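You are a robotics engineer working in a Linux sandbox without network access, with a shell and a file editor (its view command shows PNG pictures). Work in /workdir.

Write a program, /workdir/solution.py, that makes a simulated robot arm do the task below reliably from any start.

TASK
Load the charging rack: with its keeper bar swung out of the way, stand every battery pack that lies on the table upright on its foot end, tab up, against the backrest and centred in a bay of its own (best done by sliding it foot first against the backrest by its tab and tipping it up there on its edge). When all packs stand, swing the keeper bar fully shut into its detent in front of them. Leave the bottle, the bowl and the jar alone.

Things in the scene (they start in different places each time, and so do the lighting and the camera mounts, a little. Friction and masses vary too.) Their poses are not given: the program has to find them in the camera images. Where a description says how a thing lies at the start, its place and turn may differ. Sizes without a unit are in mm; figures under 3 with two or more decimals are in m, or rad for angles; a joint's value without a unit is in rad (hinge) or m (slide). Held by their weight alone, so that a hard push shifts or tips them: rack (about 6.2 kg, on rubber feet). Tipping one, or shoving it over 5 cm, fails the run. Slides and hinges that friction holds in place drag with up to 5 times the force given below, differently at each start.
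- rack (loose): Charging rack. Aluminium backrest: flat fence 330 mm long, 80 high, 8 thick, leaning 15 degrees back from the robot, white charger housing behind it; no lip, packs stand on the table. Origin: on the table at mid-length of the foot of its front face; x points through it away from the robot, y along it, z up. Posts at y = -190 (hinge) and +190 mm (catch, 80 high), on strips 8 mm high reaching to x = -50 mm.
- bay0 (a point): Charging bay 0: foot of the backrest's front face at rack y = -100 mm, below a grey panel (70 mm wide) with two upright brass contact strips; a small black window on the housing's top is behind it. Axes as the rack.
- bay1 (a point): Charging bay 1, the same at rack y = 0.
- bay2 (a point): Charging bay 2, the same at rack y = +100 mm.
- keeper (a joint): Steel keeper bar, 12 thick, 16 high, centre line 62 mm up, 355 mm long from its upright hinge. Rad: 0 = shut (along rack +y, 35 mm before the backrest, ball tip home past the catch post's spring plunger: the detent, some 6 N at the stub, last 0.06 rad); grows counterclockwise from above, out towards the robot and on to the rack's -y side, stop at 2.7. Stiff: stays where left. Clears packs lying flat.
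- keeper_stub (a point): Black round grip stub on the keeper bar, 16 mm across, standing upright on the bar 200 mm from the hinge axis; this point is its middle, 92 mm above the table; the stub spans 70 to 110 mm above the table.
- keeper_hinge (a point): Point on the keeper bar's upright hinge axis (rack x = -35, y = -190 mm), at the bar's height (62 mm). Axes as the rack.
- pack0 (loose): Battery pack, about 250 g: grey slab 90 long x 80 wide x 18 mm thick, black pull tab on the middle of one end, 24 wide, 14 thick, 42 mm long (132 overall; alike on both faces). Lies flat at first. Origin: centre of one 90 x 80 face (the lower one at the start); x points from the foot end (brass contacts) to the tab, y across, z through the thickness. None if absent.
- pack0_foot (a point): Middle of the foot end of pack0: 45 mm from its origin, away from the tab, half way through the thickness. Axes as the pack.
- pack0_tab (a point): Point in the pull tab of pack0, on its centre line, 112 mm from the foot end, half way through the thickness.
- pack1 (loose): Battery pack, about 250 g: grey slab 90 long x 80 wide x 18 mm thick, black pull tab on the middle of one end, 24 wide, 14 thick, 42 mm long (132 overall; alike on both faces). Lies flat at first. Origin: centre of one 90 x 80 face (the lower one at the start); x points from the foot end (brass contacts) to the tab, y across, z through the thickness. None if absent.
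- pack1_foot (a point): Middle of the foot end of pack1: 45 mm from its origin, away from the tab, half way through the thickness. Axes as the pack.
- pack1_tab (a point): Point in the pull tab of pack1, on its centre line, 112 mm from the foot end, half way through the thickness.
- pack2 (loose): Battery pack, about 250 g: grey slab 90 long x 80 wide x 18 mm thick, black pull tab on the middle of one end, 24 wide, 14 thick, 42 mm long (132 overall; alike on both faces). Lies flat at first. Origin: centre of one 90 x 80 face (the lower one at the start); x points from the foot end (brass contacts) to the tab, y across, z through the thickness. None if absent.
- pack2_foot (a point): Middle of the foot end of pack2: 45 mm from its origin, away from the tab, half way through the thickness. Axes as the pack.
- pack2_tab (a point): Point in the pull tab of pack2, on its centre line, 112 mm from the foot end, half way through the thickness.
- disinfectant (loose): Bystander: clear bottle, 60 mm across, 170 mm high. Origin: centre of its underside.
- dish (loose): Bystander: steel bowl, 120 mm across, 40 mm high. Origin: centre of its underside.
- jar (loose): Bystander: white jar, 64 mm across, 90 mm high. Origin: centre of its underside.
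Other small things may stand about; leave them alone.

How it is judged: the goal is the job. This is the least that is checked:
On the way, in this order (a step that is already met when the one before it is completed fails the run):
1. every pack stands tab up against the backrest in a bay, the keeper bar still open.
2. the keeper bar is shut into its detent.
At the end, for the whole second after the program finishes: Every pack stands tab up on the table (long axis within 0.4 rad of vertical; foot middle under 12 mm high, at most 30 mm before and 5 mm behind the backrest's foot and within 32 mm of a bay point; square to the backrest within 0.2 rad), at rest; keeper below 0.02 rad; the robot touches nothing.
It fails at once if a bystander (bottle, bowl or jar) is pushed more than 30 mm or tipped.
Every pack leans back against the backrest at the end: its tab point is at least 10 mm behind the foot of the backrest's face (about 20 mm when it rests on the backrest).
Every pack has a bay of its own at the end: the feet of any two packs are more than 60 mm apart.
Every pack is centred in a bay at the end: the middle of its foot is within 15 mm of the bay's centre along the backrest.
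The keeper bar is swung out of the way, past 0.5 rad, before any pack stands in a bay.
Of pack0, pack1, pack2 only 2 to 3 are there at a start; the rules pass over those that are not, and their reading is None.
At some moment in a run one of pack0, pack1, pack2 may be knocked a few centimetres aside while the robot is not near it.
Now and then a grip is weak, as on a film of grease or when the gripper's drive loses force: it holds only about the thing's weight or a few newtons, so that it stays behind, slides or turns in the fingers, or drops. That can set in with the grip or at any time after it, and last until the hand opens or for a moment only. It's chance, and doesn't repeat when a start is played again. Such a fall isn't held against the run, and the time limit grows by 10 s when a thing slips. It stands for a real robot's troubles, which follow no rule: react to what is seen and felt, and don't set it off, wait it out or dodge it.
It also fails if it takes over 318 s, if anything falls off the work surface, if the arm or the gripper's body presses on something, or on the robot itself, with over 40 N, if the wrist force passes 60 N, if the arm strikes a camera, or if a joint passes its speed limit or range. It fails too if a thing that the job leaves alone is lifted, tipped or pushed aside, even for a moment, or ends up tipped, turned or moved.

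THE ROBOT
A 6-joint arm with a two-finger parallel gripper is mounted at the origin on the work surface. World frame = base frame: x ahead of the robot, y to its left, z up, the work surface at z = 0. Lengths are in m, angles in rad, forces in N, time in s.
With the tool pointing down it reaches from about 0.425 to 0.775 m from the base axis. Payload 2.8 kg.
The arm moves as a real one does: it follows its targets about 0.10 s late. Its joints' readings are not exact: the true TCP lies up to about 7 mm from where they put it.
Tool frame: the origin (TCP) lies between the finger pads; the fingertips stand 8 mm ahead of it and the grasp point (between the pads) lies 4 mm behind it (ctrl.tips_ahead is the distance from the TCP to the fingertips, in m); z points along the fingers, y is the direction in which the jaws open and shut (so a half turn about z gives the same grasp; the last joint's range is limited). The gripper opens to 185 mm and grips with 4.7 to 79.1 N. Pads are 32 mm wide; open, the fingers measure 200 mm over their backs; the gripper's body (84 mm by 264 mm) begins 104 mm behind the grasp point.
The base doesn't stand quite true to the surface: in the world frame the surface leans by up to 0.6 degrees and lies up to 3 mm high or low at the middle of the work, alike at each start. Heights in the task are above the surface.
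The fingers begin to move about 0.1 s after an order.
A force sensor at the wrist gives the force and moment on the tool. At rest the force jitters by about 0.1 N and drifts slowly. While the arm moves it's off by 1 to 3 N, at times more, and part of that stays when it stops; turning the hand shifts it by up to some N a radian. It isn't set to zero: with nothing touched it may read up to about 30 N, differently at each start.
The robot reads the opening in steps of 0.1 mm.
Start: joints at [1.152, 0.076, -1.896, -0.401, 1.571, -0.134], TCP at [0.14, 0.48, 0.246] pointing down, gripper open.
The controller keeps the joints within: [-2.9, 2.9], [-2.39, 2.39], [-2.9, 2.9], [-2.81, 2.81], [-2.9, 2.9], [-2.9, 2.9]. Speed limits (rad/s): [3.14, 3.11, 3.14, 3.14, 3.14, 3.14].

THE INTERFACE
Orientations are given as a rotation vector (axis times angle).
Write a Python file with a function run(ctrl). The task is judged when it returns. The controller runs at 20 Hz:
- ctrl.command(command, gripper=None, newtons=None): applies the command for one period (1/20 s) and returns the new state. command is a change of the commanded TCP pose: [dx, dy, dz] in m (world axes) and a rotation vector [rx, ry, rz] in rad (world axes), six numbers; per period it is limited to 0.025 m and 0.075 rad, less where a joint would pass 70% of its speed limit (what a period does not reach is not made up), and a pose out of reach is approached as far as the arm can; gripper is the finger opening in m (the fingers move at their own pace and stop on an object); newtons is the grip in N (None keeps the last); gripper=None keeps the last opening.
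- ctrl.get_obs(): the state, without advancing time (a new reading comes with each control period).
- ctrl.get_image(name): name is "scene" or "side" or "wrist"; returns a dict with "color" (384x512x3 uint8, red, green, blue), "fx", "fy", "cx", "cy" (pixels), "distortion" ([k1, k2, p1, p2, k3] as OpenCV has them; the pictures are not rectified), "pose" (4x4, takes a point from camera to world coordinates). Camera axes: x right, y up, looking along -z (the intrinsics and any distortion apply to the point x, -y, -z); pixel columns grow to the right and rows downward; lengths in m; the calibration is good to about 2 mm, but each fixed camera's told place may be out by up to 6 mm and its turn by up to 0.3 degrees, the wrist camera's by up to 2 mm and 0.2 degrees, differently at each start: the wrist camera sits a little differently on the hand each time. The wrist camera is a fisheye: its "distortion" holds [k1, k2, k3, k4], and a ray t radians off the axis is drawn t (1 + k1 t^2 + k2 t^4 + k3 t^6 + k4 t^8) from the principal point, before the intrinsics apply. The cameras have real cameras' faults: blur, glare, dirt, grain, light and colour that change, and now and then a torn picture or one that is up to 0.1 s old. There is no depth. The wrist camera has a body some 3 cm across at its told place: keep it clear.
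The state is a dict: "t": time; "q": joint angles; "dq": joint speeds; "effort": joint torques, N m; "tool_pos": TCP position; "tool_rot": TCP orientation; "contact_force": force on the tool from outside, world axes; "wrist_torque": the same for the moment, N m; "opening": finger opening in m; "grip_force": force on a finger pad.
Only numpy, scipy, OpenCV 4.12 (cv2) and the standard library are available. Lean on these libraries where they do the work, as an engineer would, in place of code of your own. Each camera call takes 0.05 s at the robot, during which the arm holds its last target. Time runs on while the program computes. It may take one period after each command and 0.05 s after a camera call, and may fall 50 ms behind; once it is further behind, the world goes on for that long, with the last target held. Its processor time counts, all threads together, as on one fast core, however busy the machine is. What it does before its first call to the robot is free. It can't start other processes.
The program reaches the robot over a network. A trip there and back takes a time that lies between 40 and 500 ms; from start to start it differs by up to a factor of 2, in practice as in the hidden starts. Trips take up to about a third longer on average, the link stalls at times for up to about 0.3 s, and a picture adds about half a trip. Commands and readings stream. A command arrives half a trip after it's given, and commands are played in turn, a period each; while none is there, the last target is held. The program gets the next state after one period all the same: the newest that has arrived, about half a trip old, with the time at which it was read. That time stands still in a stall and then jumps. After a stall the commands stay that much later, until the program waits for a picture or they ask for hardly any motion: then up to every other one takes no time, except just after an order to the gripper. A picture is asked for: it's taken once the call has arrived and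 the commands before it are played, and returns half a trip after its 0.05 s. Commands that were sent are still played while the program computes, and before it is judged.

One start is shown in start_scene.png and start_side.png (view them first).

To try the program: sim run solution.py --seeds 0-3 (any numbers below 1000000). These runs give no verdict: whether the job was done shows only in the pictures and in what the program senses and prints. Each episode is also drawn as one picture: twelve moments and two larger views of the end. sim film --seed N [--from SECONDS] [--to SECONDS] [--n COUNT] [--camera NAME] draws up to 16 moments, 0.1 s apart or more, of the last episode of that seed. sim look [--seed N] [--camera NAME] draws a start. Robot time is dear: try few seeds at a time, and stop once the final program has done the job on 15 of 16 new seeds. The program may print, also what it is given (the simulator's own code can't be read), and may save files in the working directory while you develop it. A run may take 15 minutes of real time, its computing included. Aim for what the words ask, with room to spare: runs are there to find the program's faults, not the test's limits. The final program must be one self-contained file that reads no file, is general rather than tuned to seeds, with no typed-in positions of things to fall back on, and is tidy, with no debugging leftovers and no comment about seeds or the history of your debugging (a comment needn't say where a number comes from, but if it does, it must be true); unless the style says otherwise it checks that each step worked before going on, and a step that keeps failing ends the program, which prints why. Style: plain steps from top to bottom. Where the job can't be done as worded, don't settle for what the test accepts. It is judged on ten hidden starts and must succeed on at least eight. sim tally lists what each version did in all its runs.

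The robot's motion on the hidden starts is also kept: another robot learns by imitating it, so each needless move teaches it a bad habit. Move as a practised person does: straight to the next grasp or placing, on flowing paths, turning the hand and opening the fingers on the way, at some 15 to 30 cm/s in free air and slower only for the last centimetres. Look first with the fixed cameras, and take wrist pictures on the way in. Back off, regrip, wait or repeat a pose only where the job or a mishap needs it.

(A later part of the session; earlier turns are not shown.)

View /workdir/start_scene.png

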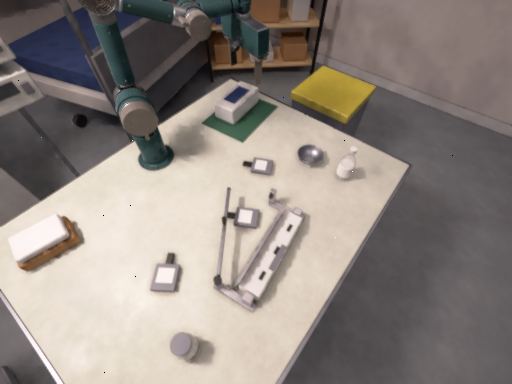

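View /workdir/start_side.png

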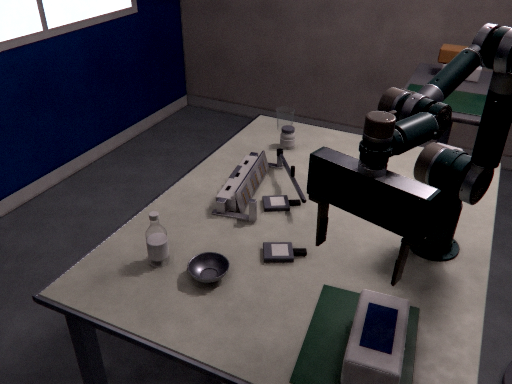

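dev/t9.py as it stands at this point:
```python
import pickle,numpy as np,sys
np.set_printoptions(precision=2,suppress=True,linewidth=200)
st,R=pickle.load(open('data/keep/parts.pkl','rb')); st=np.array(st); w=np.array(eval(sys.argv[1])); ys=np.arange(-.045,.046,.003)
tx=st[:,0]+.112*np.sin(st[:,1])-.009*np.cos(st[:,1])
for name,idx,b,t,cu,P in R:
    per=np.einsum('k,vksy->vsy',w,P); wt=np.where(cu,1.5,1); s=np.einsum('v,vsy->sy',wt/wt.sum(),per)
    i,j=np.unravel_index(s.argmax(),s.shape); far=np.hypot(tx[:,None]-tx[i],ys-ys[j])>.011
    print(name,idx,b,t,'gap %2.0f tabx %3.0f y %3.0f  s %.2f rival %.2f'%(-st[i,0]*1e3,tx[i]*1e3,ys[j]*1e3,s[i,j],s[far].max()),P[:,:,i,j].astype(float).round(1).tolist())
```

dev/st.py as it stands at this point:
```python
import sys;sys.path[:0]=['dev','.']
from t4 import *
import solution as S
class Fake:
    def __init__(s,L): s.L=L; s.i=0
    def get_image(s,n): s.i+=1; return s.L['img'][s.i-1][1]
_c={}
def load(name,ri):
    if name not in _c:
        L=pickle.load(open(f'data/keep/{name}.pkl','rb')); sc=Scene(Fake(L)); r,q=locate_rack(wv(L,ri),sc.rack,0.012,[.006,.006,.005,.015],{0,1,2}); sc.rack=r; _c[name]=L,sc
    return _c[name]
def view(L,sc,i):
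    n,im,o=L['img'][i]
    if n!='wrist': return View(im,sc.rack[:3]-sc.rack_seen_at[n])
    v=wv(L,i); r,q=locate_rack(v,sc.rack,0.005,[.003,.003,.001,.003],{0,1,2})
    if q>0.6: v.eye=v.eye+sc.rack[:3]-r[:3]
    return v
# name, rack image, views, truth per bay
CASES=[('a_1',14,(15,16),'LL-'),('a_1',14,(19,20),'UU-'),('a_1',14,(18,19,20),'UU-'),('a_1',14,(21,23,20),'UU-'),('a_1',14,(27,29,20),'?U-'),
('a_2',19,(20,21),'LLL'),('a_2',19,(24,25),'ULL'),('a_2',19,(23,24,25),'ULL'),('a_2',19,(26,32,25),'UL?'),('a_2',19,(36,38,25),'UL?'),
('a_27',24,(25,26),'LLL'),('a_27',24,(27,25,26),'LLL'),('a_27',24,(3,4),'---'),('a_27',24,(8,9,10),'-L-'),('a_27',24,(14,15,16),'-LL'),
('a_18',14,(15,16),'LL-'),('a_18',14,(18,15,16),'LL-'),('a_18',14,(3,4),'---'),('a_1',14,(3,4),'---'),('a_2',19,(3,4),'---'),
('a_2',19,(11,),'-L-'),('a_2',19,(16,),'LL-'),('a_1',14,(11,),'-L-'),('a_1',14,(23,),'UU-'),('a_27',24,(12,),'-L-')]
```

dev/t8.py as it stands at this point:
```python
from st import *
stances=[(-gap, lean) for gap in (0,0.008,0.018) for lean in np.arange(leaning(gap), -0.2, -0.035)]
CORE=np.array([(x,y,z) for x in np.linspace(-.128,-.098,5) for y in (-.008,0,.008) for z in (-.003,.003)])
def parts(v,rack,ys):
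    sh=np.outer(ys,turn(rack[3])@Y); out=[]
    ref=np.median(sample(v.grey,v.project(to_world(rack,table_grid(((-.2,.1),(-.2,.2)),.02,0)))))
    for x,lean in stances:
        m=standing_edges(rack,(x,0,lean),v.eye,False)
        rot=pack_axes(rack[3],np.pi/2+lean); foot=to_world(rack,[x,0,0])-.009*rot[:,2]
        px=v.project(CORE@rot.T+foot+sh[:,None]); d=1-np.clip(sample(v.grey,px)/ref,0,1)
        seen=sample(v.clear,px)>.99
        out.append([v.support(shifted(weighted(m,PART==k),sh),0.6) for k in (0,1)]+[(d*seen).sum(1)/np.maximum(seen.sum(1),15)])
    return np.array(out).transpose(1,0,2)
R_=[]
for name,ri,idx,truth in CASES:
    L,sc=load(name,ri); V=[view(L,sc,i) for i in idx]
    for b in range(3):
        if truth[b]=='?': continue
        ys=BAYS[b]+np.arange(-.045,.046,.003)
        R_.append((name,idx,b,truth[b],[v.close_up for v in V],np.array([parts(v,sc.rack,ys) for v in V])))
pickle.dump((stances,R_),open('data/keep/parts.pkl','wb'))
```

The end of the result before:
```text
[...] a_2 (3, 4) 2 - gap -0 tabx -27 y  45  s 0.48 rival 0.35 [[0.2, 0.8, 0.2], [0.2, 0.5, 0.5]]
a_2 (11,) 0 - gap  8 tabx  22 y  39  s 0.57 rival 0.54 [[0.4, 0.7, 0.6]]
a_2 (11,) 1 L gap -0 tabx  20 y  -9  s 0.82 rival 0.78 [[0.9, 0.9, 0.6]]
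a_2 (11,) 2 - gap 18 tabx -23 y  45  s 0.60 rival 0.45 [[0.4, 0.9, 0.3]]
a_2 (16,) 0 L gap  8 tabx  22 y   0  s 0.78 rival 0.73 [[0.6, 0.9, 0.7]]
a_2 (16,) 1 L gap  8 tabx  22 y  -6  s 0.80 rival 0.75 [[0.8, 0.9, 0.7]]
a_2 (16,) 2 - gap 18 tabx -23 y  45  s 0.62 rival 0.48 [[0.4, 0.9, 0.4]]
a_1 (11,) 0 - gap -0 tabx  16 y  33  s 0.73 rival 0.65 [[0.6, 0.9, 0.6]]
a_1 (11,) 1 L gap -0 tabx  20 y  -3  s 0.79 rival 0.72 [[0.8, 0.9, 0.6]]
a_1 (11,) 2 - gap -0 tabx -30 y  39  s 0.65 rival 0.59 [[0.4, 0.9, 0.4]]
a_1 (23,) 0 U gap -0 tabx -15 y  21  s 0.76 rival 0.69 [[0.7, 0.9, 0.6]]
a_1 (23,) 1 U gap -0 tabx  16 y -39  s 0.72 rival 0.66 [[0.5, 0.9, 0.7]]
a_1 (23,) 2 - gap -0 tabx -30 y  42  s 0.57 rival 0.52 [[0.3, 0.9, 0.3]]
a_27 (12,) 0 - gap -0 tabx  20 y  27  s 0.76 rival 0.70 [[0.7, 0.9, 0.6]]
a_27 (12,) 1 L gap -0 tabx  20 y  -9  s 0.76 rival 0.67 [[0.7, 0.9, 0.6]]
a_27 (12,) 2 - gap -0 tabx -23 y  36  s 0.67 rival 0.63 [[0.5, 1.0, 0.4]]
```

```bash
cd /workdir && python3 - <<'E'
s=open('dev/t8.py').read()
s=s.replace("stances=[(-gap, lean) for gap in (0,0.008,0.018) for lean in np.arange(leaning(gap), -0.2, -0.035)]","stances=[(x,0) for x in np.arange(-.036,0,.002)]+[(0,l) for l in np.arange(0,.3,.016)]").replace(".046,.003",".046,.002")
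s=s.replace("R_=[]","R_=[]\nCASES=[c for c in CASES if len(c[2])>1]+[('a_1',14,(9,),'-L-'),('a_1',14,(14,),'LL-'),('a_2',19,(9,),'-L-'),('a_2',19,(14,),'LL-'),('a_2',19,(19,),'LLL'),('a_27',24,(10,),'-L-'),('a_27',24,(16,),'-LL'),('a_27',24,(24,),'LLL'),('a_18',14,(9,),'-L-'),('a_18',14,(14,),'LL-'),('a_1',14,(21,),'UU-'),('a_2',19,(26,),'UL?'),('a_4',26,(26,),'???')]")
open('dev/t8.py','w').write(s)
s=open('dev/t9.py').read().replace(".046,.003",".046,.002")
open('dev/t9.py','w').write(s)
E
python3 dev/t8.py;python3 dev/t9.py '[.1,.5,.4]' | sort -k1,1 -s | awk '{t=""; for(i=1;i<=NF;i++) if($i=="gap") t=$(i-1); print t, $0}' | sort -s -k1,1 | cut -c3-
```

```text
a_1 (15, 16) 2 - gap 18 tabx -27 y  41  s 0.59 rival 0.55 [[0.0, 0.9, 0.4], [0.2, 0.6, 0.7]]
a_1 (19, 20) 2 - gap 22 tabx -31 y  45  s 0.62 rival 0.57 [[0.2, 0.8, 0.4], [0.1, 0.6, 0.8]]
a_1 (18, 19, 20) 2 - gap 26 tabx -35 y  45  s 0.45 rival 0.44 [[0.2, 0.2, 0.4], [0.3, 0.8, 0.4], [0.1, 0.5, 0.8]]
a_1 (21, 23, 20) 2 - gap  4 tabx -13 y  13  s 0.44 rival 0.41 [[0.3, 0.2, 0.4], [-0.3, 0.7, 0.3], [0.4, 0.7, 0.8]]
a_1 (27, 29, 20) 2 - gap 18 tabx -27 y  45  s 0.48 rival 0.43 [[0.3, 0.4, 0.3], [0.0, 0.7, 0.4], [0.3, 0.6, 0.8]]
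a_1 (3, 4) 0 - gap -0 tabx  18 y  45  s 0.41 rival 0.36 [[0.6, 0.7, 0.2], [0.3, 0.3, 0.4]]
a_1 (3, 4) 1 - gap -0 tabx  16 y -45  s 0.47 rival 0.43 [[0.5, 0.7, 0.1], [0.5, 0.5, 0.4]]
a_1 (3, 4) 2 - gap 24 tabx -33 y  31  s 0.50 rival 0.46 [[0.1, 0.9, 0.3], [0.3, 0.4, 0.5]]
a_1 (9,) 0 - gap -0 tabx  18 y -21  s 0.21 rival 0.17 [[0.1, 0.4, 0.0]]
a_1 (9,) 2 - gap -0 tabx  -4 y  33  s 0.40 rival 0.34 [[-0.0, 0.8, 0.0]]
a_1 (14,) 2 - gap -0 tabx  23 y -41  s 0.28 rival 0.27 [[0.7, 0.4, 0.0]]
a_1 (21,) 2 - gap 36 tabx -45 y  39  s 0.65 rival 0.45 [[0.4, 0.9, 0.5]]
a_18 (15, 16) 2 - gap 16 tabx -25 y  45  s 0.35 rival 0.32 [[0.1, 1.0, 0.3], [-0.2, 0.1, 0.1]]
a_18 (18, 15, 16) 2 - gap -0 tabx   5 y -17  s 0.27 rival 0.26 [[0.3, 0.5, 0.1], [-0.0, -0.1, 0.0], [0.6, 0.6, 0.4]]
a_18 (3, 4) 0 - gap 20 tabx -29 y  27  s 0.48 rival 0.44 [[0.2, 0.7, 0.4], [-0.1, 0.7, 0.3]]
a_18 (3, 4) 1 - gap 36 tabx -45 y -31  s 0.29 rival 0.27 [[0.3, 0.1, 0.0], [-0.3, 0.7, 0.4]]
a_18 (3, 4) 2 - gap 18 tabx -27 y  37  s 0.43 rival 0.33 [[0.2, 0.9, 0.2], [0.2, 0.6, 0.1]]
a_18 (9,) 0 - gap -0 tabx  20 y -17  s 0.21 rival 0.19 [[0.3, 0.4, 0.0]]
a_18 (9,) 2 - gap -0 tabx  -9 y  43  s 0.44 rival 0.39 [[-0.1, 0.8, 0.1]]
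a_18 (14,) 2 - gap -0 tabx   4 y  -9  s 0.27 rival 0.23 [[0.0, 0.5, 0.1]]
a_2 (3, 4) 0 - gap 14 tabx -23 y  27  s 0.30 rival 0.29 [[-0.2, 0.1, 0.0], [0.4, 0.7, 0.4]]
a_2 (3, 4) 1 - gap 36 tabx -45 y -17  s 0.32 rival 0.29 [[-0.1, 0.1, 0.0], [-0.1, 0.7, 0.6]]
a_2 (3, 4) 2 - gap 20 tabx -29 y  45  s 0.47 rival 0.36 [[0.5, 0.8, 0.2], [-0.4, 0.5, 0.5]]
a_2 (9,) 0 - gap -0 tabx   7 y -19  s 0.22 rival 0.19 [[0.1, 0.4, 0.0]]
a_2 (9,) 2 - gap -0 tabx  -7 y  37  s 0.45 rival 0.36 [[-0.0, 0.8, 0.1]]
a_2 (14,) 2 - gap -0 tabx   4 y -21  s 0.36 rival 0.32 [[0.1, 0.7, 0.0]]
a_27 (3, 4) 0 - gap -0 tabx  20 y   3  s 0.45 rival 0.42 [[0.8, 0.8, 0.4], [0.8, 0.3, 0.0]]
a_27 (3, 4) 1 - gap -0 tabx  20 y -11  s 0.40 rival 0.36 [[0.7, 0.8, 0.4], [0.4, 0.3, 0.1]]
a_27 (3, 4) 2 - gap 20 tabx -29 y  43  s 0.51 rival 0.41 [[0.3, 0.9, 0.5], [-0.1, 0.5, 0.3]]
a_27 (8, 9, 10) 0 - gap 20 tabx -29 y  45  s 0.31 rival 0.30 [[-0.1, 0.6, 0.6], [0.4, 0.7, 0.4], [-0.2, 0.0, 0.0]]
a_27 (8, 9, 10) 2 - gap -0 tabx  14 y -11  s 0.42 rival 0.36 [[0.6, 0.7, 0.4], [0.5, 0.5, 0.1], [0.5, 0.5, 0.1]]
a_27 (14, 15, 16) 0 - gap -0 tabx  20 y  17  s 0.34 rival 0.30 [[0.8, 0.8, 0.5], [0.5, 0.3, 0.0], [0.1, 0.3, 0.1]]
a_27 (10,) 0 - gap -0 tabx  -5 y -43  s 0.29 rival 0.27 [[0.2, 0.3, 0.3]]
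a_27 (10,) 2 - gap -0 tabx  -5 y  31  s 0.46 rival 0.39 [[-0.1, 0.9, 0.1]]
a_27 (16,) 0 - gap -0 tabx  -4 y -25  s 0.34 rival 0.30 [[0.4, 0.4, 0.3]]
a_1 (15, 16) 0 L gap -0 tabx  23 y  -3  s 0.80 rival 0.63 [[0.3, 0.9, 0.7], [0.6, 0.9, 0.8]]
a_1 (15, 16) 1 L gap -0 tabx  21 y   3  s 0.73 rival 0.66 [[0.7, 0.8, 0.6], [-0.0, 0.9, 0.9]]
a_1 (9,) 1 L gap -0 tabx  23 y  -1  s 0.63 rival 0.45 [[0.2, 0.8, 0.5]]
a_1 (14,) 0 L gap -0 tabx  23 y  -1  s 0.65 rival 0.53 [[0.2, 0.8, 0.5]]
a_1 (14,) 1 L gap -0 tabx  23 y  -3  s 0.66 rival 0.61 [[0.6, 0.9, 0.3]]
a_18 (15, 16) 0 L gap -0 tabx  23 y  -3  s 0.83 rival 0.72 [[0.7, 0.9, 0.7], [0.6, 1.0, 0.8]]
a_18 (15, 16) 1 L gap -0 tabx  23 y   1  s 0.78 rival 0.66 [[0.7, 0.9, 0.7], [0.2, 0.9, 0.7]]
a_18 (18, 15, 16) 0 L gap -0 tabx  21 y  -1  s 0.77 rival 0.54 [[0.3, 0.7, 0.7], [0.7, 0.9, 0.7], [0.7, 1.0, 0.8]]
a_18 (18, 15, 16) 1 L gap -0 tabx  21 y   3  s 0.76 rival 0.51 [[0.6, 0.8, 0.7], [0.7, 0.9, 0.7], [0.3, 0.9, 0.8]]
a_18 (9,) 1 L gap -0 tabx  23 y   3  s 0.69 rival 0.60 [[0.2, 0.8, 0.6]]
a_18 (14,) 0 L gap -0 tabx  23 y  -3  s 0.71 rival 0.63 [[0.3, 0.9, 0.6]]
a_18 (14,) 1 L gap -0 tabx  23 y  -1  s 0.76 rival 0.63 [[0.7, 0.9, 0.6]]
a_2 (20, 21) 0 L gap -0 tabx  23 y  -1  s 0.86 rival 0.74 [[0.6, 0.9, 0.7], [0.8, 1.0, 0.8]]
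a_2 (20, 21) 1 L gap -0 tabx  21 y  -3  s 0.81 rival 0.74 [[0.7, 0.9, 0.6], [0.2, 0.9, 0.9]]
a_2 (20, 21) 2 L gap -0 tabx  21 y  -1  s 0.77 rival 0.66 [[0.8, 1.0, 0.5], [-0.1, 0.9, 0.8]]
a_2 (24, 25) 1 L gap -0 tabx  21 y  -3  s 0.81 rival 0.70 [[0.6, 0.9, 0.7], [0.4, 0.9, 0.8]]
a_2 (24, 25) 2 L gap -0 tabx  21 y  -1  s 0.78 rival 0.66 [[0.8, 0.9, 0.6], [0.1, 0.9, 0.8]]
a_2 (23, 24, 25) 1 L gap -0 tabx  21 y  -3  s 0.79 rival 0.52 [[0.1, 0.9, 0.7], [0.6, 0.9, 0.7], [0.4, 0.9, 0.8]]
a_2 (23, 24, 25) 2 L gap -0 tabx  21 y  -3  s 0.60 rival 0.48 [[0.3, 0.5, 0.2], [0.8, 1.0, 0.6], [0.1, 0.8, 0.8]]
a_2 (26, 32, 25) 1 L gap -0 tabx  21 y  -5  s 0.79 rival 0.54 [[0.2, 0.9, 0.7], [0.6, 0.9, 0.7], [0.3, 0.9, 0.8]]
a_2 (36, 38, 25) 1 L gap -0 tabx  21 y  -5  s 0.78 rival 0.54 [[0.2, 0.9, 0.7], [0.6, 0.9, 0.7], [0.3, 0.9, 0.8]]
a_2 (9,) 1 L gap -0 tabx  23 y  -3  s 0.70 rival 0.64 [[0.3, 0.9, 0.6]]
a_2 (14,) 0 L gap -0 tabx  23 y  -1  s 0.72 rival 0.58 [[0.3, 0.9, 0.6]]
a_2 (14,) 1 L gap -0 tabx  23 y -25  s 0.69 rival 0.68 [[0.5, 0.9, 0.5]]
a_2 (19,) 0 L gap -0 tabx  21 y  -5  s 0.81 rival 0.78 [[0.7, 1.0, 0.7]]
a_2 (19,) 1 L gap -0 tabx  23 y  -1  s 0.73 rival 0.61 [[0.6, 0.9, 0.5]]
a_2 (19,) 2 L gap -0 tabx  23 y   1  s 0.63 rival 0.61 [[0.3, 0.8, 0.5]]
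a_2 (26,) 1 L gap -0 tabx  21 y  -5  s 0.77 rival 0.68 [[0.2, 0.9, 0.7]]
a_27 (25, 26) 0 L gap -0 tabx  21 y  -1  s 0.75 rival 0.59 [[0.2, 0.9, 0.6], [0.8, 1.0, 0.5]]
a_27 (25, 26) 1 L gap -0 tabx  21 y  -5  s 0.71 rival 0.61 [[0.3, 0.9, 0.6], [0.2, 0.9, 0.5]]
a_27 (25, 26) 2 L gap -0 tabx  21 y  -1  s 0.69 rival 0.59 [[0.6, 0.9, 0.6], [-0.1, 0.9, 0.5]]
a_27 (27, 25, 26) 0 L gap -0 tabx  21 y   3  s 0.63 rival 0.53 [[-0.1, 0.6, 0.6], [0.2, 0.8, 0.6], [0.8, 1.0, 0.6]]
a_27 (27, 25, 26) 1 L gap -0 tabx  21 y  -3  s 0.69 rival 0.43 [[-0.2, 0.9, 0.6], [0.3, 0.9, 0.6], [0.2, 0.9, 0.5]]
a_27 (27, 25, 26) 2 L gap -0 tabx  21 y  -1  s 0.72 rival 0.53 [[-0.2, 1.0, 0.7], [0.6, 0.9, 0.6], [-0.1, 0.9, 0.5]]
a_27 (8, 9, 10) 1 L gap -0 tabx  23 y -11  s 0.52 rival 0.47 [[0.4, 0.6, 0.5], [0.3, 0.4, 0.7], [0.2, 0.7, 0.4]]
a_27 (14, 15, 16) 1 L gap -0 tabx  21 y  -1  s 0.65 rival 0.55 [[0.5, 0.7, 0.6], [0.4, 0.9, 0.6], [-0.0, 0.8, 0.5]]
a_27 (14, 15, 16) 2 L gap -0 tabx  21 y -11  s 0.55 rival 0.51 [[0.5, 0.8, 0.6], [0.0, 0.4, 0.7], [0.5, 0.6, 0.4]]
a_27 (10,) 1 L gap -0 tabx  23 y  -1  s 0.58 rival 0.44 [[0.1, 0.9, 0.3]]
a_27 (16,) 1 L gap -0 tabx  21 y   1  s 0.61 rival 0.50 [[-0.1, 0.9, 0.5]]
a_27 (16,) 2 L gap -0 tabx  21 y  -1  s 0.57 rival 0.42 [[0.0, 0.8, 0.4]]
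a_27 (24,) 0 L gap -0 tabx  21 y  -1  s 0.61 rival 0.52 [[0.3, 0.9, 0.4]]
a_27 (24,) 1 L gap -0 tabx  23 y  -7  s 0.69 rival 0.67 [[0.3, 0.9, 0.5]]
a_27 (24,) 2 L gap -0 tabx  23 y -11  s 0.54 rival 0.48 [[0.0, 0.5, 0.8]]
a_1 (19, 20) 0 U gap  6 tabx -15 y  21  s 0.75 rival 0.68 [[0.1, 0.9, 0.6], [0.4, 0.8, 0.8]]
a_1 (19, 20) 1 U gap -0 tabx  14 y -39  s 0.66 rival 0.58 [[0.6, 0.9, 0.6], [0.2, 0.5, 0.7]]
a_1 (18, 19, 20) 0 U gap  8 tabx -17 y  25  s 0.68 rival 0.59 [[0.2, 0.6, 0.8], [0.1, 0.8, 0.6], [0.4, 0.9, 0.8]]
a_1 (18, 19, 20) 1 U gap -0 tabx  -9 y   9  s 0.58 rival 0.54 [[0.0, 0.5, 0.8], [0.6, 0.3, 0.6], [-0.1, 0.7, 0.9]]
a_1 (21, 23, 20) 0 U gap  8 tabx -17 y  25  s 0.69 rival 0.58 [[-0.0, 0.6, 0.8], [-0.0, 0.9, 0.6], [0.4, 0.9, 0.8]]
a_1 (21, 23, 20) 1 U gap -0 tabx  -9 y   7  s 0.61 rival 0.53 [[0.4, 0.3, 0.8], [0.6, 0.7, 0.6], [-0.0, 0.7, 0.9]]
a_1 (27, 29, 20) 1 U gap -0 tabx  -7 y  11  s 0.61 rival 0.57 [[0.5, 0.2, 0.8], [0.5, 0.7, 0.6], [-0.1, 0.8, 0.9]]
a_1 (21,) 0 U gap  8 tabx -17 y  25  s 0.63 rival 0.52 [[-0.0, 0.6, 0.8]]
a_1 (21,) 1 U gap -0 tabx   4 y  17  s 0.64 rival 0.63 [[0.4, 0.6, 0.8]]
a_2 (24, 25) 0 U gap  6 tabx -15 y   9  s 0.82 rival 0.73 [[0.7, 0.9, 0.8], [0.3, 0.9, 0.8]]
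a_2 (23, 24, 25) 0 U gap 10 tabx -19 y   9  s 0.70 rival 0.58 [[0.3, 0.6, 0.7], [0.4, 0.9, 0.7], [0.4, 0.8, 0.8]]
a_2 (26, 32, 25) 0 U gap  2 tabx -11 y   7  s 0.67 rival 0.57 [[0.5, 0.4, 0.7], [0.7, 0.9, 0.8], [0.2, 0.9, 0.8]]
a_2 (36, 38, 25) 0 U gap  2 tabx -11 y   7  s 0.66 rival 0.56 [[0.4, 0.3, 0.7], [0.7, 0.9, 0.8], [0.2, 0.9, 0.8]]
a_2 (26,) 0 U gap -0 tabx   2 y  15  s 0.65 rival 0.61 [[0.2, 0.7, 0.7]]
```

```bash
cd /workdir && cat > dev/t10.py <<'E'
from st import *
I=[]
for name,ri,i,sts in (('a_2',19,26,[(-.002,-.093,0)]),('a_1',14,21,[(0,.008,0),(-.008,-.075,0)]),('a_2',19,14,[(0,-.003,.28)]),('a_27',24,24,[(0,-.001,.28),(0,.1,.28)])):
    L,sc=load(name,ri); v=view(L,sc,i); print(to_local(sc.rack,v.eye),to_local(sc.rack,wv(L,i).eye))
    im=L['img'][i][1]['color'].astype(float); im=np.clip(im*260/np.percentile(im,95),0,255).astype(np.uint8); im=cv2.resize(im,None,fx=4,fy=4,interpolation=cv2.INTER_CUBIC)
    for m,c in [(standing_edges(sc.rack,s,v.eye,False),(255,0,0)) for s in sts]+[(rack_edges(sc.rack,v.eye,{0,1,2}),(0,255,0))]:
        for p in v.project(m.at[m.weight>0]): cv2.circle(im,tuple((p*4+1.5).astype(int)),2,c,-1)
    cy=int(v.project(to_world(sc.rack,[0.01,0,.1]))[1]*4); cy=max(cy,300)
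    I.append(im[cy-300:cy+160,100:1950])
cv2.imwrite('m.png',np.vstack(I)[...,::-1])
E
python3 dev/t10.py
```

View /workdir/m.png

```text
[-0.0386 -0.1145  0.3642] [-0.038  -0.1145  0.3641]
[-0.0378 -0.0142  0.3614] [-0.0384 -0.0144  0.3606]
[ 0.0991 -0.1152  0.3203] [ 0.0999 -0.1142  0.32  ]
[ 0.099  -0.1142  0.3194] [ 0.099  -0.1142  0.3194]
```

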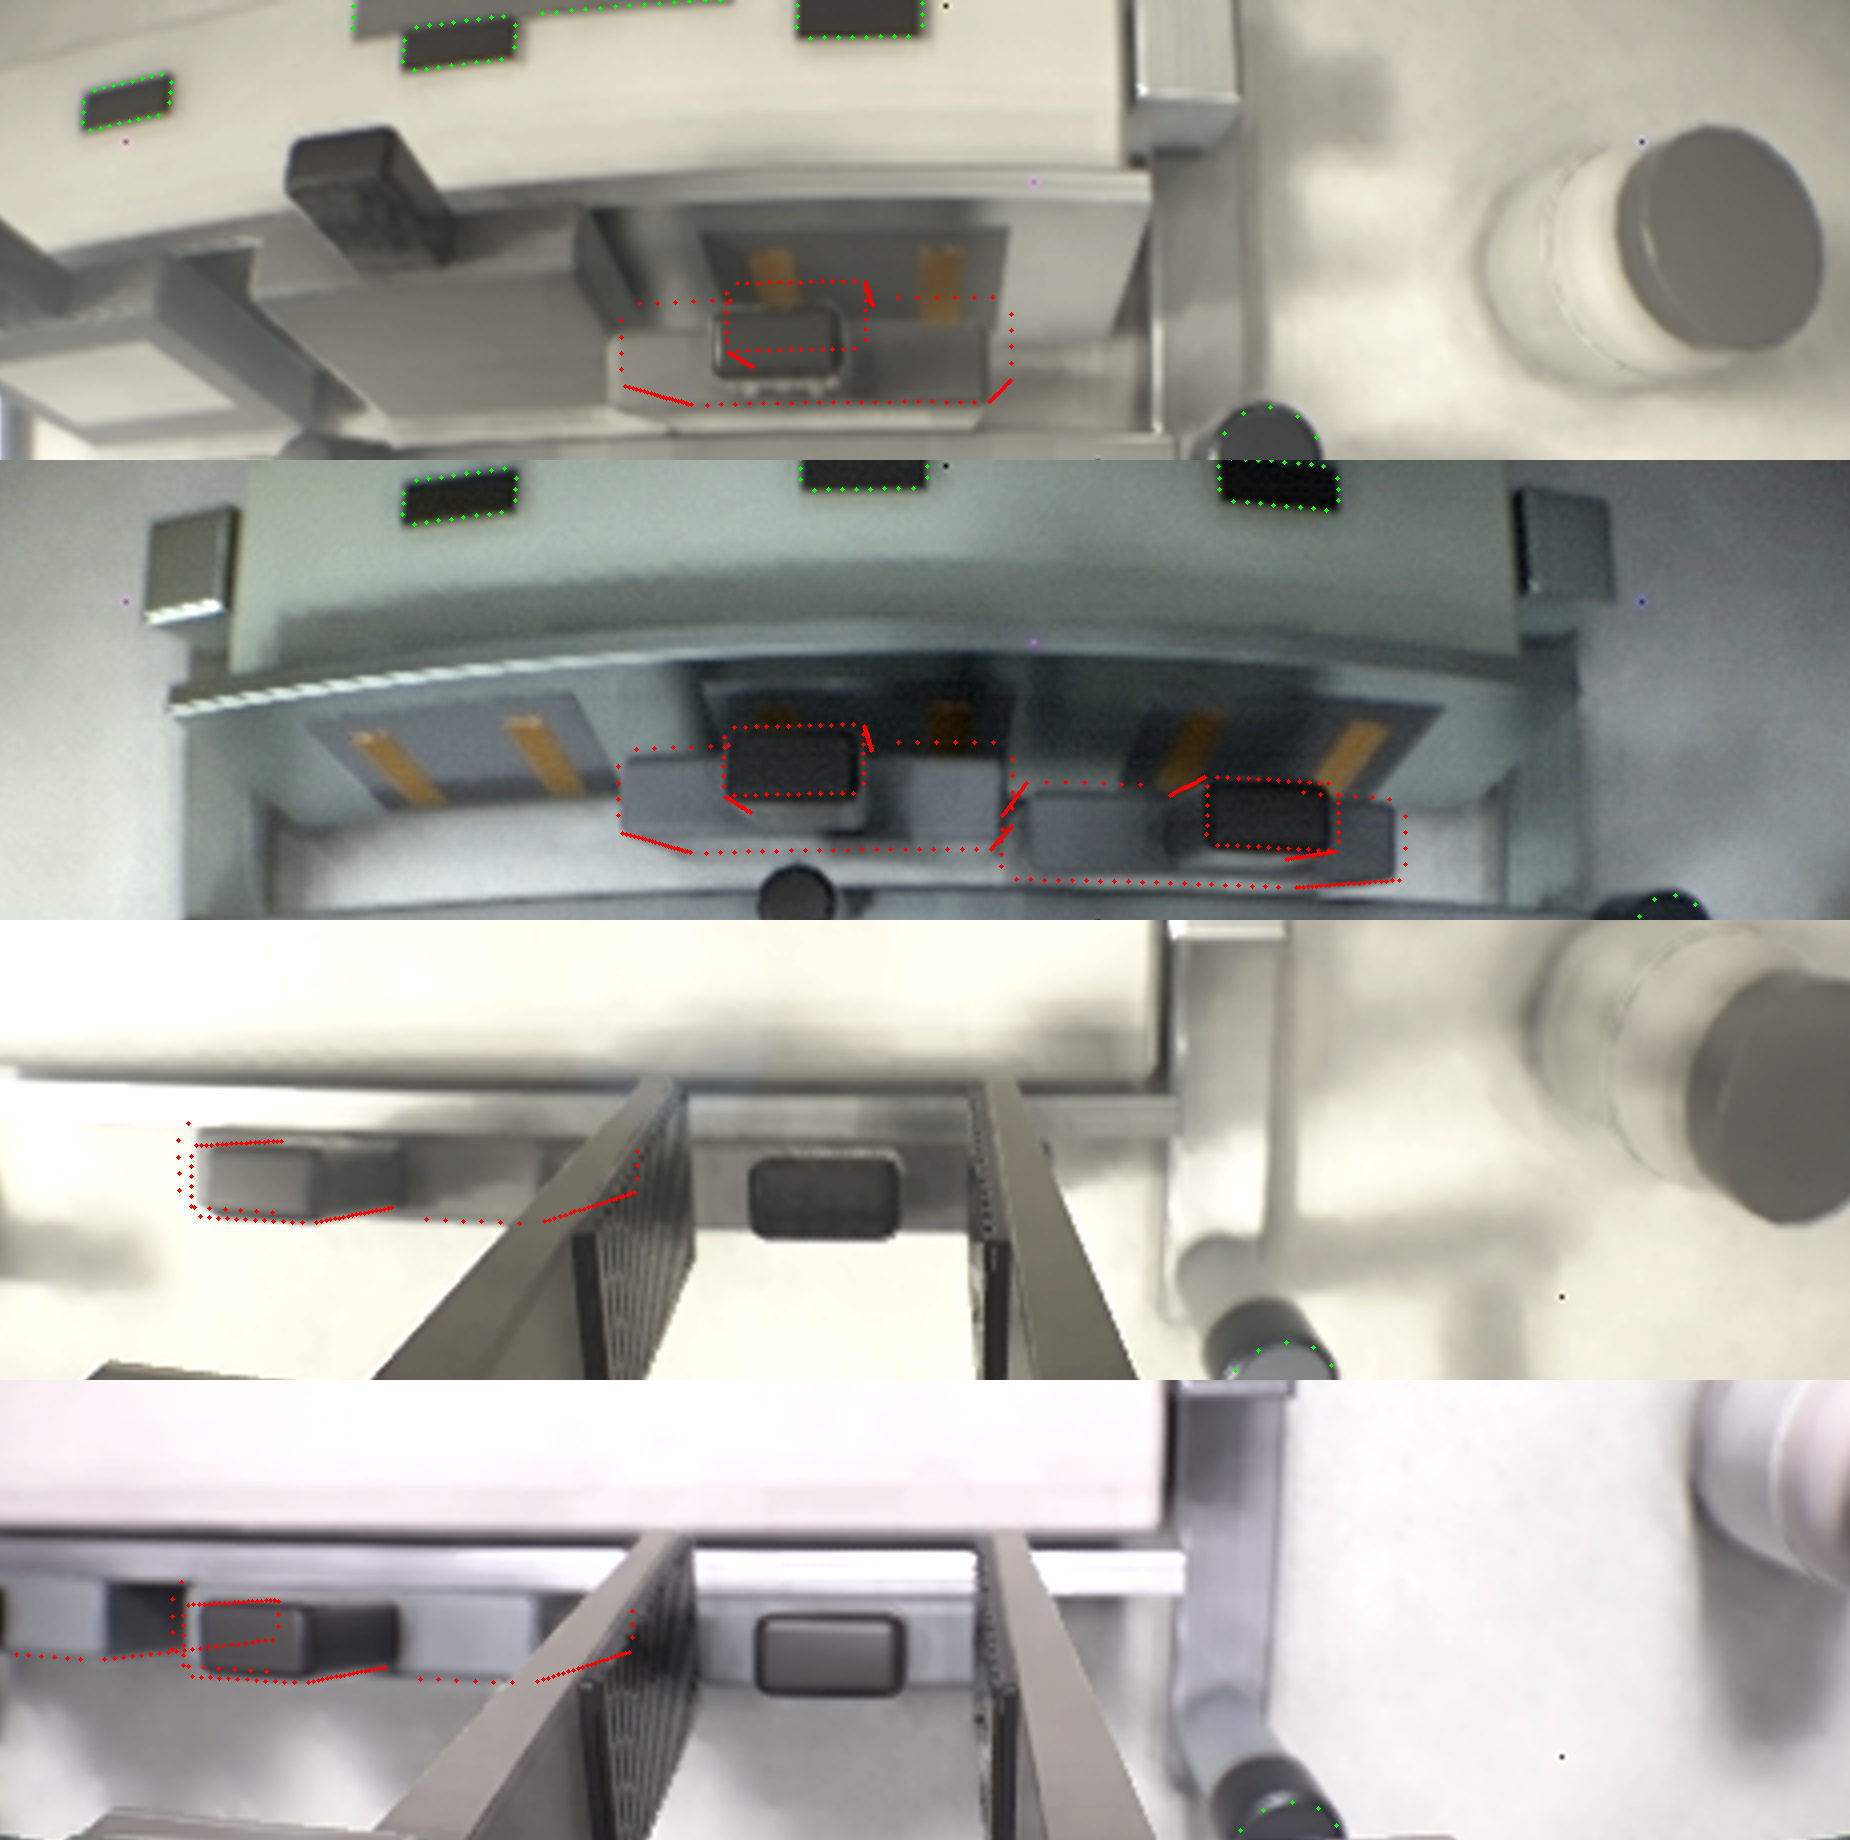

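```bash
cd /workdir && cat > dev/t11.py <<'E'
from st import *
I=[]
for name,ri,idx,bays in (('a_27',24,(27,31,35),(0,1,2)),('a_18',14,(18,20),(0,1)),('a_2',19,(23,26),(1,2))):
  L,sc=load(name,ri)
  for i in idx:
    v=view(L,sc,i)
    for b in bays:
        out=[]
        for g in (0,.006,.012):
            def model(s,eye):
                m=standing_edges(sc.rack,s,eye,True); return weighted(m,PART>0)
            s,q=fit([v],model,[-g,BAYS[b],leaning(g)],[.01,.005,.1],rough=True)
            m=model(s,v.eye); out.append((s.round(4),round(float(v.support(weighted(m,PART==2))),2)))
        print(name,i,b,*out)
E
python3 dev/t11.py 2>&1 | grep -v Warn
```

```text
a_27 27 0 (array([-0.0025, -0.0979,  0.298 ]), 0.94) (array([-0.0024, -0.0979,  0.2977]), 0.94) (array([-0.0025, -0.0979,  0.2981]), 0.94)
a_27 27 1 (array([-0.0027, -0.0015,  0.2973]), 0.96) (array([-0.0027, -0.0015,  0.2975]), 0.96) (array([-0.0027, -0.0015,  0.2973]), 0.96)
a_27 27 2 (array([-0.0027,  0.0977,  0.2965]), 0.92) (array([-0.0027,  0.0977,  0.2971]), 0.92) (array([-0.0028,  0.0976,  0.2973]), 0.92)
a_27 31 0 (array([-0.0022, -0.0983,  0.2976]), 0.94) (array([-0.002 , -0.0992,  0.2959]), 0.95) (array([-0.002 , -0.0992,  0.2961]), 0.95)
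a_27 31 1 (array([-0.0022, -0.0015,  0.2957]), 0.96) (array([-0.0023, -0.0016,  0.296 ]), 0.96) (array([-0.0022, -0.0016,  0.2956]), 0.96)
a_27 31 2 (array([-0.0024,  0.0977,  0.2957]), 0.92) (array([-0.0025,  0.0977,  0.2962]), 0.92) (array([-0.0025,  0.0978,  0.2964]), 0.92)
a_27 35 0 (array([-0.0021, -0.099 ,  0.2971]), 0.95) (array([-0.0021, -0.0991,  0.2969]), 0.95) (array([-0.0022, -0.0982,  0.2985]), 0.94)
a_27 35 1 (array([-0.0022, -0.0017,  0.296 ]), 0.96) (array([-0.0022, -0.0017,  0.2962]), 0.96) (array([-0.0023, -0.0017,  0.2965]), 0.96)
a_27 35 2 (array([-0.0025,  0.0976,  0.296 ]), 0.92) (array([-0.0026,  0.0975,  0.2968]), 0.92) (array([-0.0025,  0.0975,  0.2963]), 0.92)
a_18 18 0 (array([-0.003 , -0.1028,  0.2898]), 0.92) (array([-0.0031, -0.1028,  0.2901]), 0.92) (array([-0.0031, -0.1028,  0.2902]), 0.92)
a_18 18 1 (array([0.004 , 0.0023, 0.2354]), 0.03) (array([-0.0093,  0.0023,  0.3492]), -0.02) (array([-0.016 ,  0.0023,  0.4125]), -0.01)
a_18 20 0 (array([-0.0032, -0.1026,  0.2925]), 0.93) (array([-0.0032, -0.1026,  0.2922]), 0.93) (array([-0.0033, -0.1026,  0.2928]), 0.93)
a_18 20 1 (array([0.0193, 0.0022, 0.1095]), 0.14) (array([-0.0151,  0.0023,  0.4025]), 0.03) (array([-0.0154,  0.0023,  0.4052]), 0.03)
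a_2 23 1 (array([-0.0043, -0.0036,  0.306 ]), 0.2) (array([-0.0046, -0.0036,  0.3088]), 0.19) (array([-0.0045, -0.0036,  0.3081]), 0.2)
a_2 23 2 (array([-0.0032,  0.1004,  0.2936]), 0.71) (array([-0.0032,  0.1003,  0.2932]), 0.71) (array([-0.0032,  0.1004,  0.2942]), 0.71)
a_2 26 1 (array([-0.0174, -0.0036,  0.4203]), -0.04) (array([-0.018 , -0.0036,  0.4258]), 0.01) (array([-0.0183, -0.0036,  0.4284]), 0.05)
a_2 26 2 (array([-0.003 ,  0.0985,  0.2893]), 0.86) (array([-0.003 ,  0.0985,  0.2898]), 0.86) (array([-0.003 ,  0.0985,  0.2898]), 0.86)
```

```bash
cd /workdir && cat > dev/t12.py <<'E'
from st import *
G=np.arange(0,.031,.003)
for name,ri,idx,bays in (('a_27',24,(27,),((-.098,-.0015,.0977))),('a_18',14,(18,20,22),(-.1027,.0023)),('a_2',19,(23,26,36),(-.0036,.1)),('a_0',15,(19,21),(-.1,0,.1)),('a_4',26,(30,32),(-.1,0,.1))):
  L,sc=load(name,ri)
  for i in idx:
    v=view(L,sc,i)
    for y in bays:
        sh=np.outer(np.arange(-.003,.0031,.001),turn(sc.rack[3])@Y)
        for lab in (False,True):
            print(name,i,y,lab,np.array([v.support(shifted(weighted(standing_edges(sc.rack,(-g,y,leaning(g)),v.eye,lab),PART!=1),sh),.6).max() for g in G]).round(2))
E
python3 dev/t12.py 2>&1 | grep -v Warn
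```

```text
a_27 27 -0.098 False [0.09 0.3  0.53 0.47 0.39 0.46 0.45 0.4  0.32 0.23 0.21]
a_27 27 -0.098 True [0.51 0.62 0.72 0.68 0.6  0.48 0.27 0.2  0.2  0.15 0.07]
a_27 27 -0.0015 False [-0.12  0.1   0.46  0.44  0.37  0.41  0.41  0.33  0.19  0.11  0.08]
a_27 27 -0.0015 True [0.45 0.55 0.69 0.66 0.61 0.51 0.25 0.15 0.09 0.06 0.01]
a_27 27 0.0977 False [0.08 0.23 0.42 0.39 0.33 0.35 0.32 0.24 0.15 0.06 0.04]
a_27 27 0.0977 True [ 0.48  0.56  0.65  0.61  0.56  0.48  0.29  0.16  0.11  0.05 -0.  ]
a_18 18 -0.1027 False [ 0.54  0.58  0.51  0.2   0.19  0.33  0.09 -0.04  0.09  0.21  0.25]
a_18 18 -0.1027 True [0.7  0.76 0.73 0.44 0.31 0.31 0.16 0.05 0.12 0.2  0.06]
a_18 18 0.0023 False [0.56 0.54 0.53 0.46 0.31 0.11 0.18 0.23 0.23 0.34 0.44]
a_18 18 0.0023 True [0.23 0.2  0.18 0.16 0.1  0.02 0.06 0.08 0.08 0.15 0.24]
a_18 20 -0.1027 False [ 0.47  0.53  0.52  0.18 -0.14  0.24  0.2  -0.15 -0.08  0.17  0.27]
a_18 20 -0.1027 True [ 0.69  0.76  0.74  0.45  0.2   0.29  0.2  -0.02 -0.01  0.25  0.11]
a_18 20 0.0023 False [0.45 0.47 0.56 0.46 0.31 0.11 0.06 0.21 0.2  0.28 0.43]
a_18 20 0.0023 True [0.18 0.18 0.21 0.17 0.12 0.05 0.02 0.01 0.02 0.11 0.23]
a_18 22 -0.1027 False [ 0.48  0.54  0.52  0.19 -0.14  0.26  0.24 -0.09 -0.01  0.17  0.23]
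a_18 22 -0.1027 True [ 0.7   0.76  0.75  0.46  0.21  0.3   0.21 -0.    0.    0.23  0.11]
a_18 22 0.0023 False [0.45 0.48 0.56 0.47 0.32 0.14 0.07 0.21 0.2  0.28 0.42]
a_18 22 0.0023 True [ 0.18  0.19  0.22  0.18  0.13  0.05  0.   -0.01  0.    0.09  0.21]
a_2 23 -0.0036 False [0.4  0.39 0.39 0.43 0.39 0.39 0.49 0.48 0.4  0.3  0.3 ]
a_2 23 -0.0036 True [0.34 0.31 0.29 0.29 0.25 0.21 0.25 0.23 0.14 0.09 0.09]
a_2 23 0.1 False [ 0.64  0.8   0.83  0.79  0.65 -0.03 -0.15  0.14  0.28  0.17  0.13]
a_2 23 0.1 True [ 0.53  0.87  0.89  0.83  0.49 -0.05 -0.21 -0.12 -0.07 -0.12 -0.01]
a_2 26 -0.0036 False [ 0.31  0.33  0.26 -0.25 -0.27  0.09  0.11  0.02  0.14  0.18  0.17]
a_2 26 -0.0036 True [ 0.13  0.15  0.11 -0.1  -0.14  0.01  0.04  0.19  0.37  0.37  0.18]
a_2 26 0.1 False [ 0.57  0.59  0.49  0.37  0.34  0.28  0.09 -0.21 -0.31 -0.32 -0.14]
a_2 26 0.1 True [ 0.71  0.76  0.7   0.42  0.2   0.13  0.03 -0.1  -0.18 -0.2  -0.13]
a_2 36 -0.0036 False [ 0.28  0.3   0.21 -0.28 -0.27  0.09  0.11  0.04  0.15  0.2   0.19]
a_2 36 -0.0036 True [ 0.14  0.15  0.09 -0.12 -0.14  0.01  0.05  0.23  0.37  0.37  0.18]
a_2 36 0.1 False [ 0.57  0.56  0.45  0.35  0.32  0.25  0.05 -0.24 -0.31 -0.3  -0.14]
a_2 36 0.1 True [ 0.71  0.75  0.67  0.37  0.16  0.09 -0.01 -0.12 -0.18 -0.19 -0.11]
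a_0 19 -0.1 False [ 0.72  0.74  0.74  0.68  0.33  0.4   0.54  0.4   0.14 -0.07  0.06]
a_0 19 -0.1 True [0.86 0.88 0.88 0.84 0.36 0.33 0.36 0.27 0.1  0.08 0.21]
a_0 19 0 False [ 0.32  0.37  0.37  0.31  0.2   0.05 -0.1  -0.22 -0.02  0.31  0.43]
a_0 19 0 True [-0.02  0.11  0.26  0.14  0.01 -0.11 -0.2  -0.26 -0.18 -0.    0.1 ]
a_0 19 0.1 False [-0.25  0.01  0.39  0.46  0.44  0.38  0.33  0.22  0.05 -0.25 -0.34]
a_0 19 0.1 True [-0.01  0.23  0.43  0.44  0.42  0.38  0.24 -0.04 -0.18 -0.29 -0.33]
a_0 21 -0.1 False [0.84 0.84 0.7  0.73 0.78 0.52 0.45 0.08 0.34 0.45 0.25]
a_0 21 -0.1 True [0.92 0.92 0.86 0.66 0.49 0.36 0.32 0.19 0.14 0.11 0.08]
a_0 21 0 False [ 0.1  -0.03 -0.3  -0.27 -0.07  0.29  0.44  0.47  0.56  0.63  0.47]
a_0 21 0 True [-0.17 -0.22 -0.31 -0.26 -0.11  0.1   0.23  0.36  0.37  0.31  0.02]
a_0 21 0.1 False [ 0.51  0.55  0.46 -0.3   0.15  0.37  0.26  0.2   0.04 -0.05  0.01]
a_0 21 0.1 True [ 0.54  0.57  0.55  0.1  -0.08  0.03 -0.04  0.04  0.28  0.09 -0.19]
a_4 30 -0.1 False [0.72 0.71 0.64 0.11 0.18 0.51 0.41 0.36 0.25 0.14 0.36]
a_4 30 -0.1 True [0.82 0.84 0.77 0.35 0.27 0.36 0.29 0.23 0.37 0.27 0.07]
a_4 30 0 False [ 0.71  0.71  0.59  0.39 -0.18 -0.14  0.3   0.25  0.33  0.4   0.47]
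a_4 30 0 True [0.82 0.85 0.76 0.39 0.05 0.03 0.19 0.14 0.16 0.43 0.45]
a_4 30 0.1 False [ 0.33  0.41  0.48  0.48  0.28 -0.23 -0.26  0.19  0.18  0.13  0.36]
a_4 30 0.1 True [ 0.4   0.49  0.54  0.44  0.17 -0.13 -0.21 -0.05 -0.06 -0.04  0.33]
a_4 32 -0.1 False [0.74 0.74 0.21 0.53 0.59 0.42 0.27 0.13 0.33 0.44 0.26]
a_4 32 -0.1 True [0.8  0.85 0.6  0.54 0.44 0.32 0.27 0.41 0.12 0.08 0.02]
a_4 32 0 False [ 0.62  0.56 -0.02 -0.01  0.42  0.35  0.35  0.39  0.48  0.5   0.32]
a_4 32 0 True [0.68 0.74 0.46 0.26 0.32 0.27 0.34 0.58 0.49 0.21 0.12]
a_4 32 0.1 False [ 0.3   0.29 -0.08  0.1   0.42  0.22  0.09  0.32  0.45  0.43  0.03]
a_4 32 0.1 True [ 0.36  0.45  0.32  0.29  0.28  0.15  0.14  0.34  0.24  0.05 -0.1 ]
```

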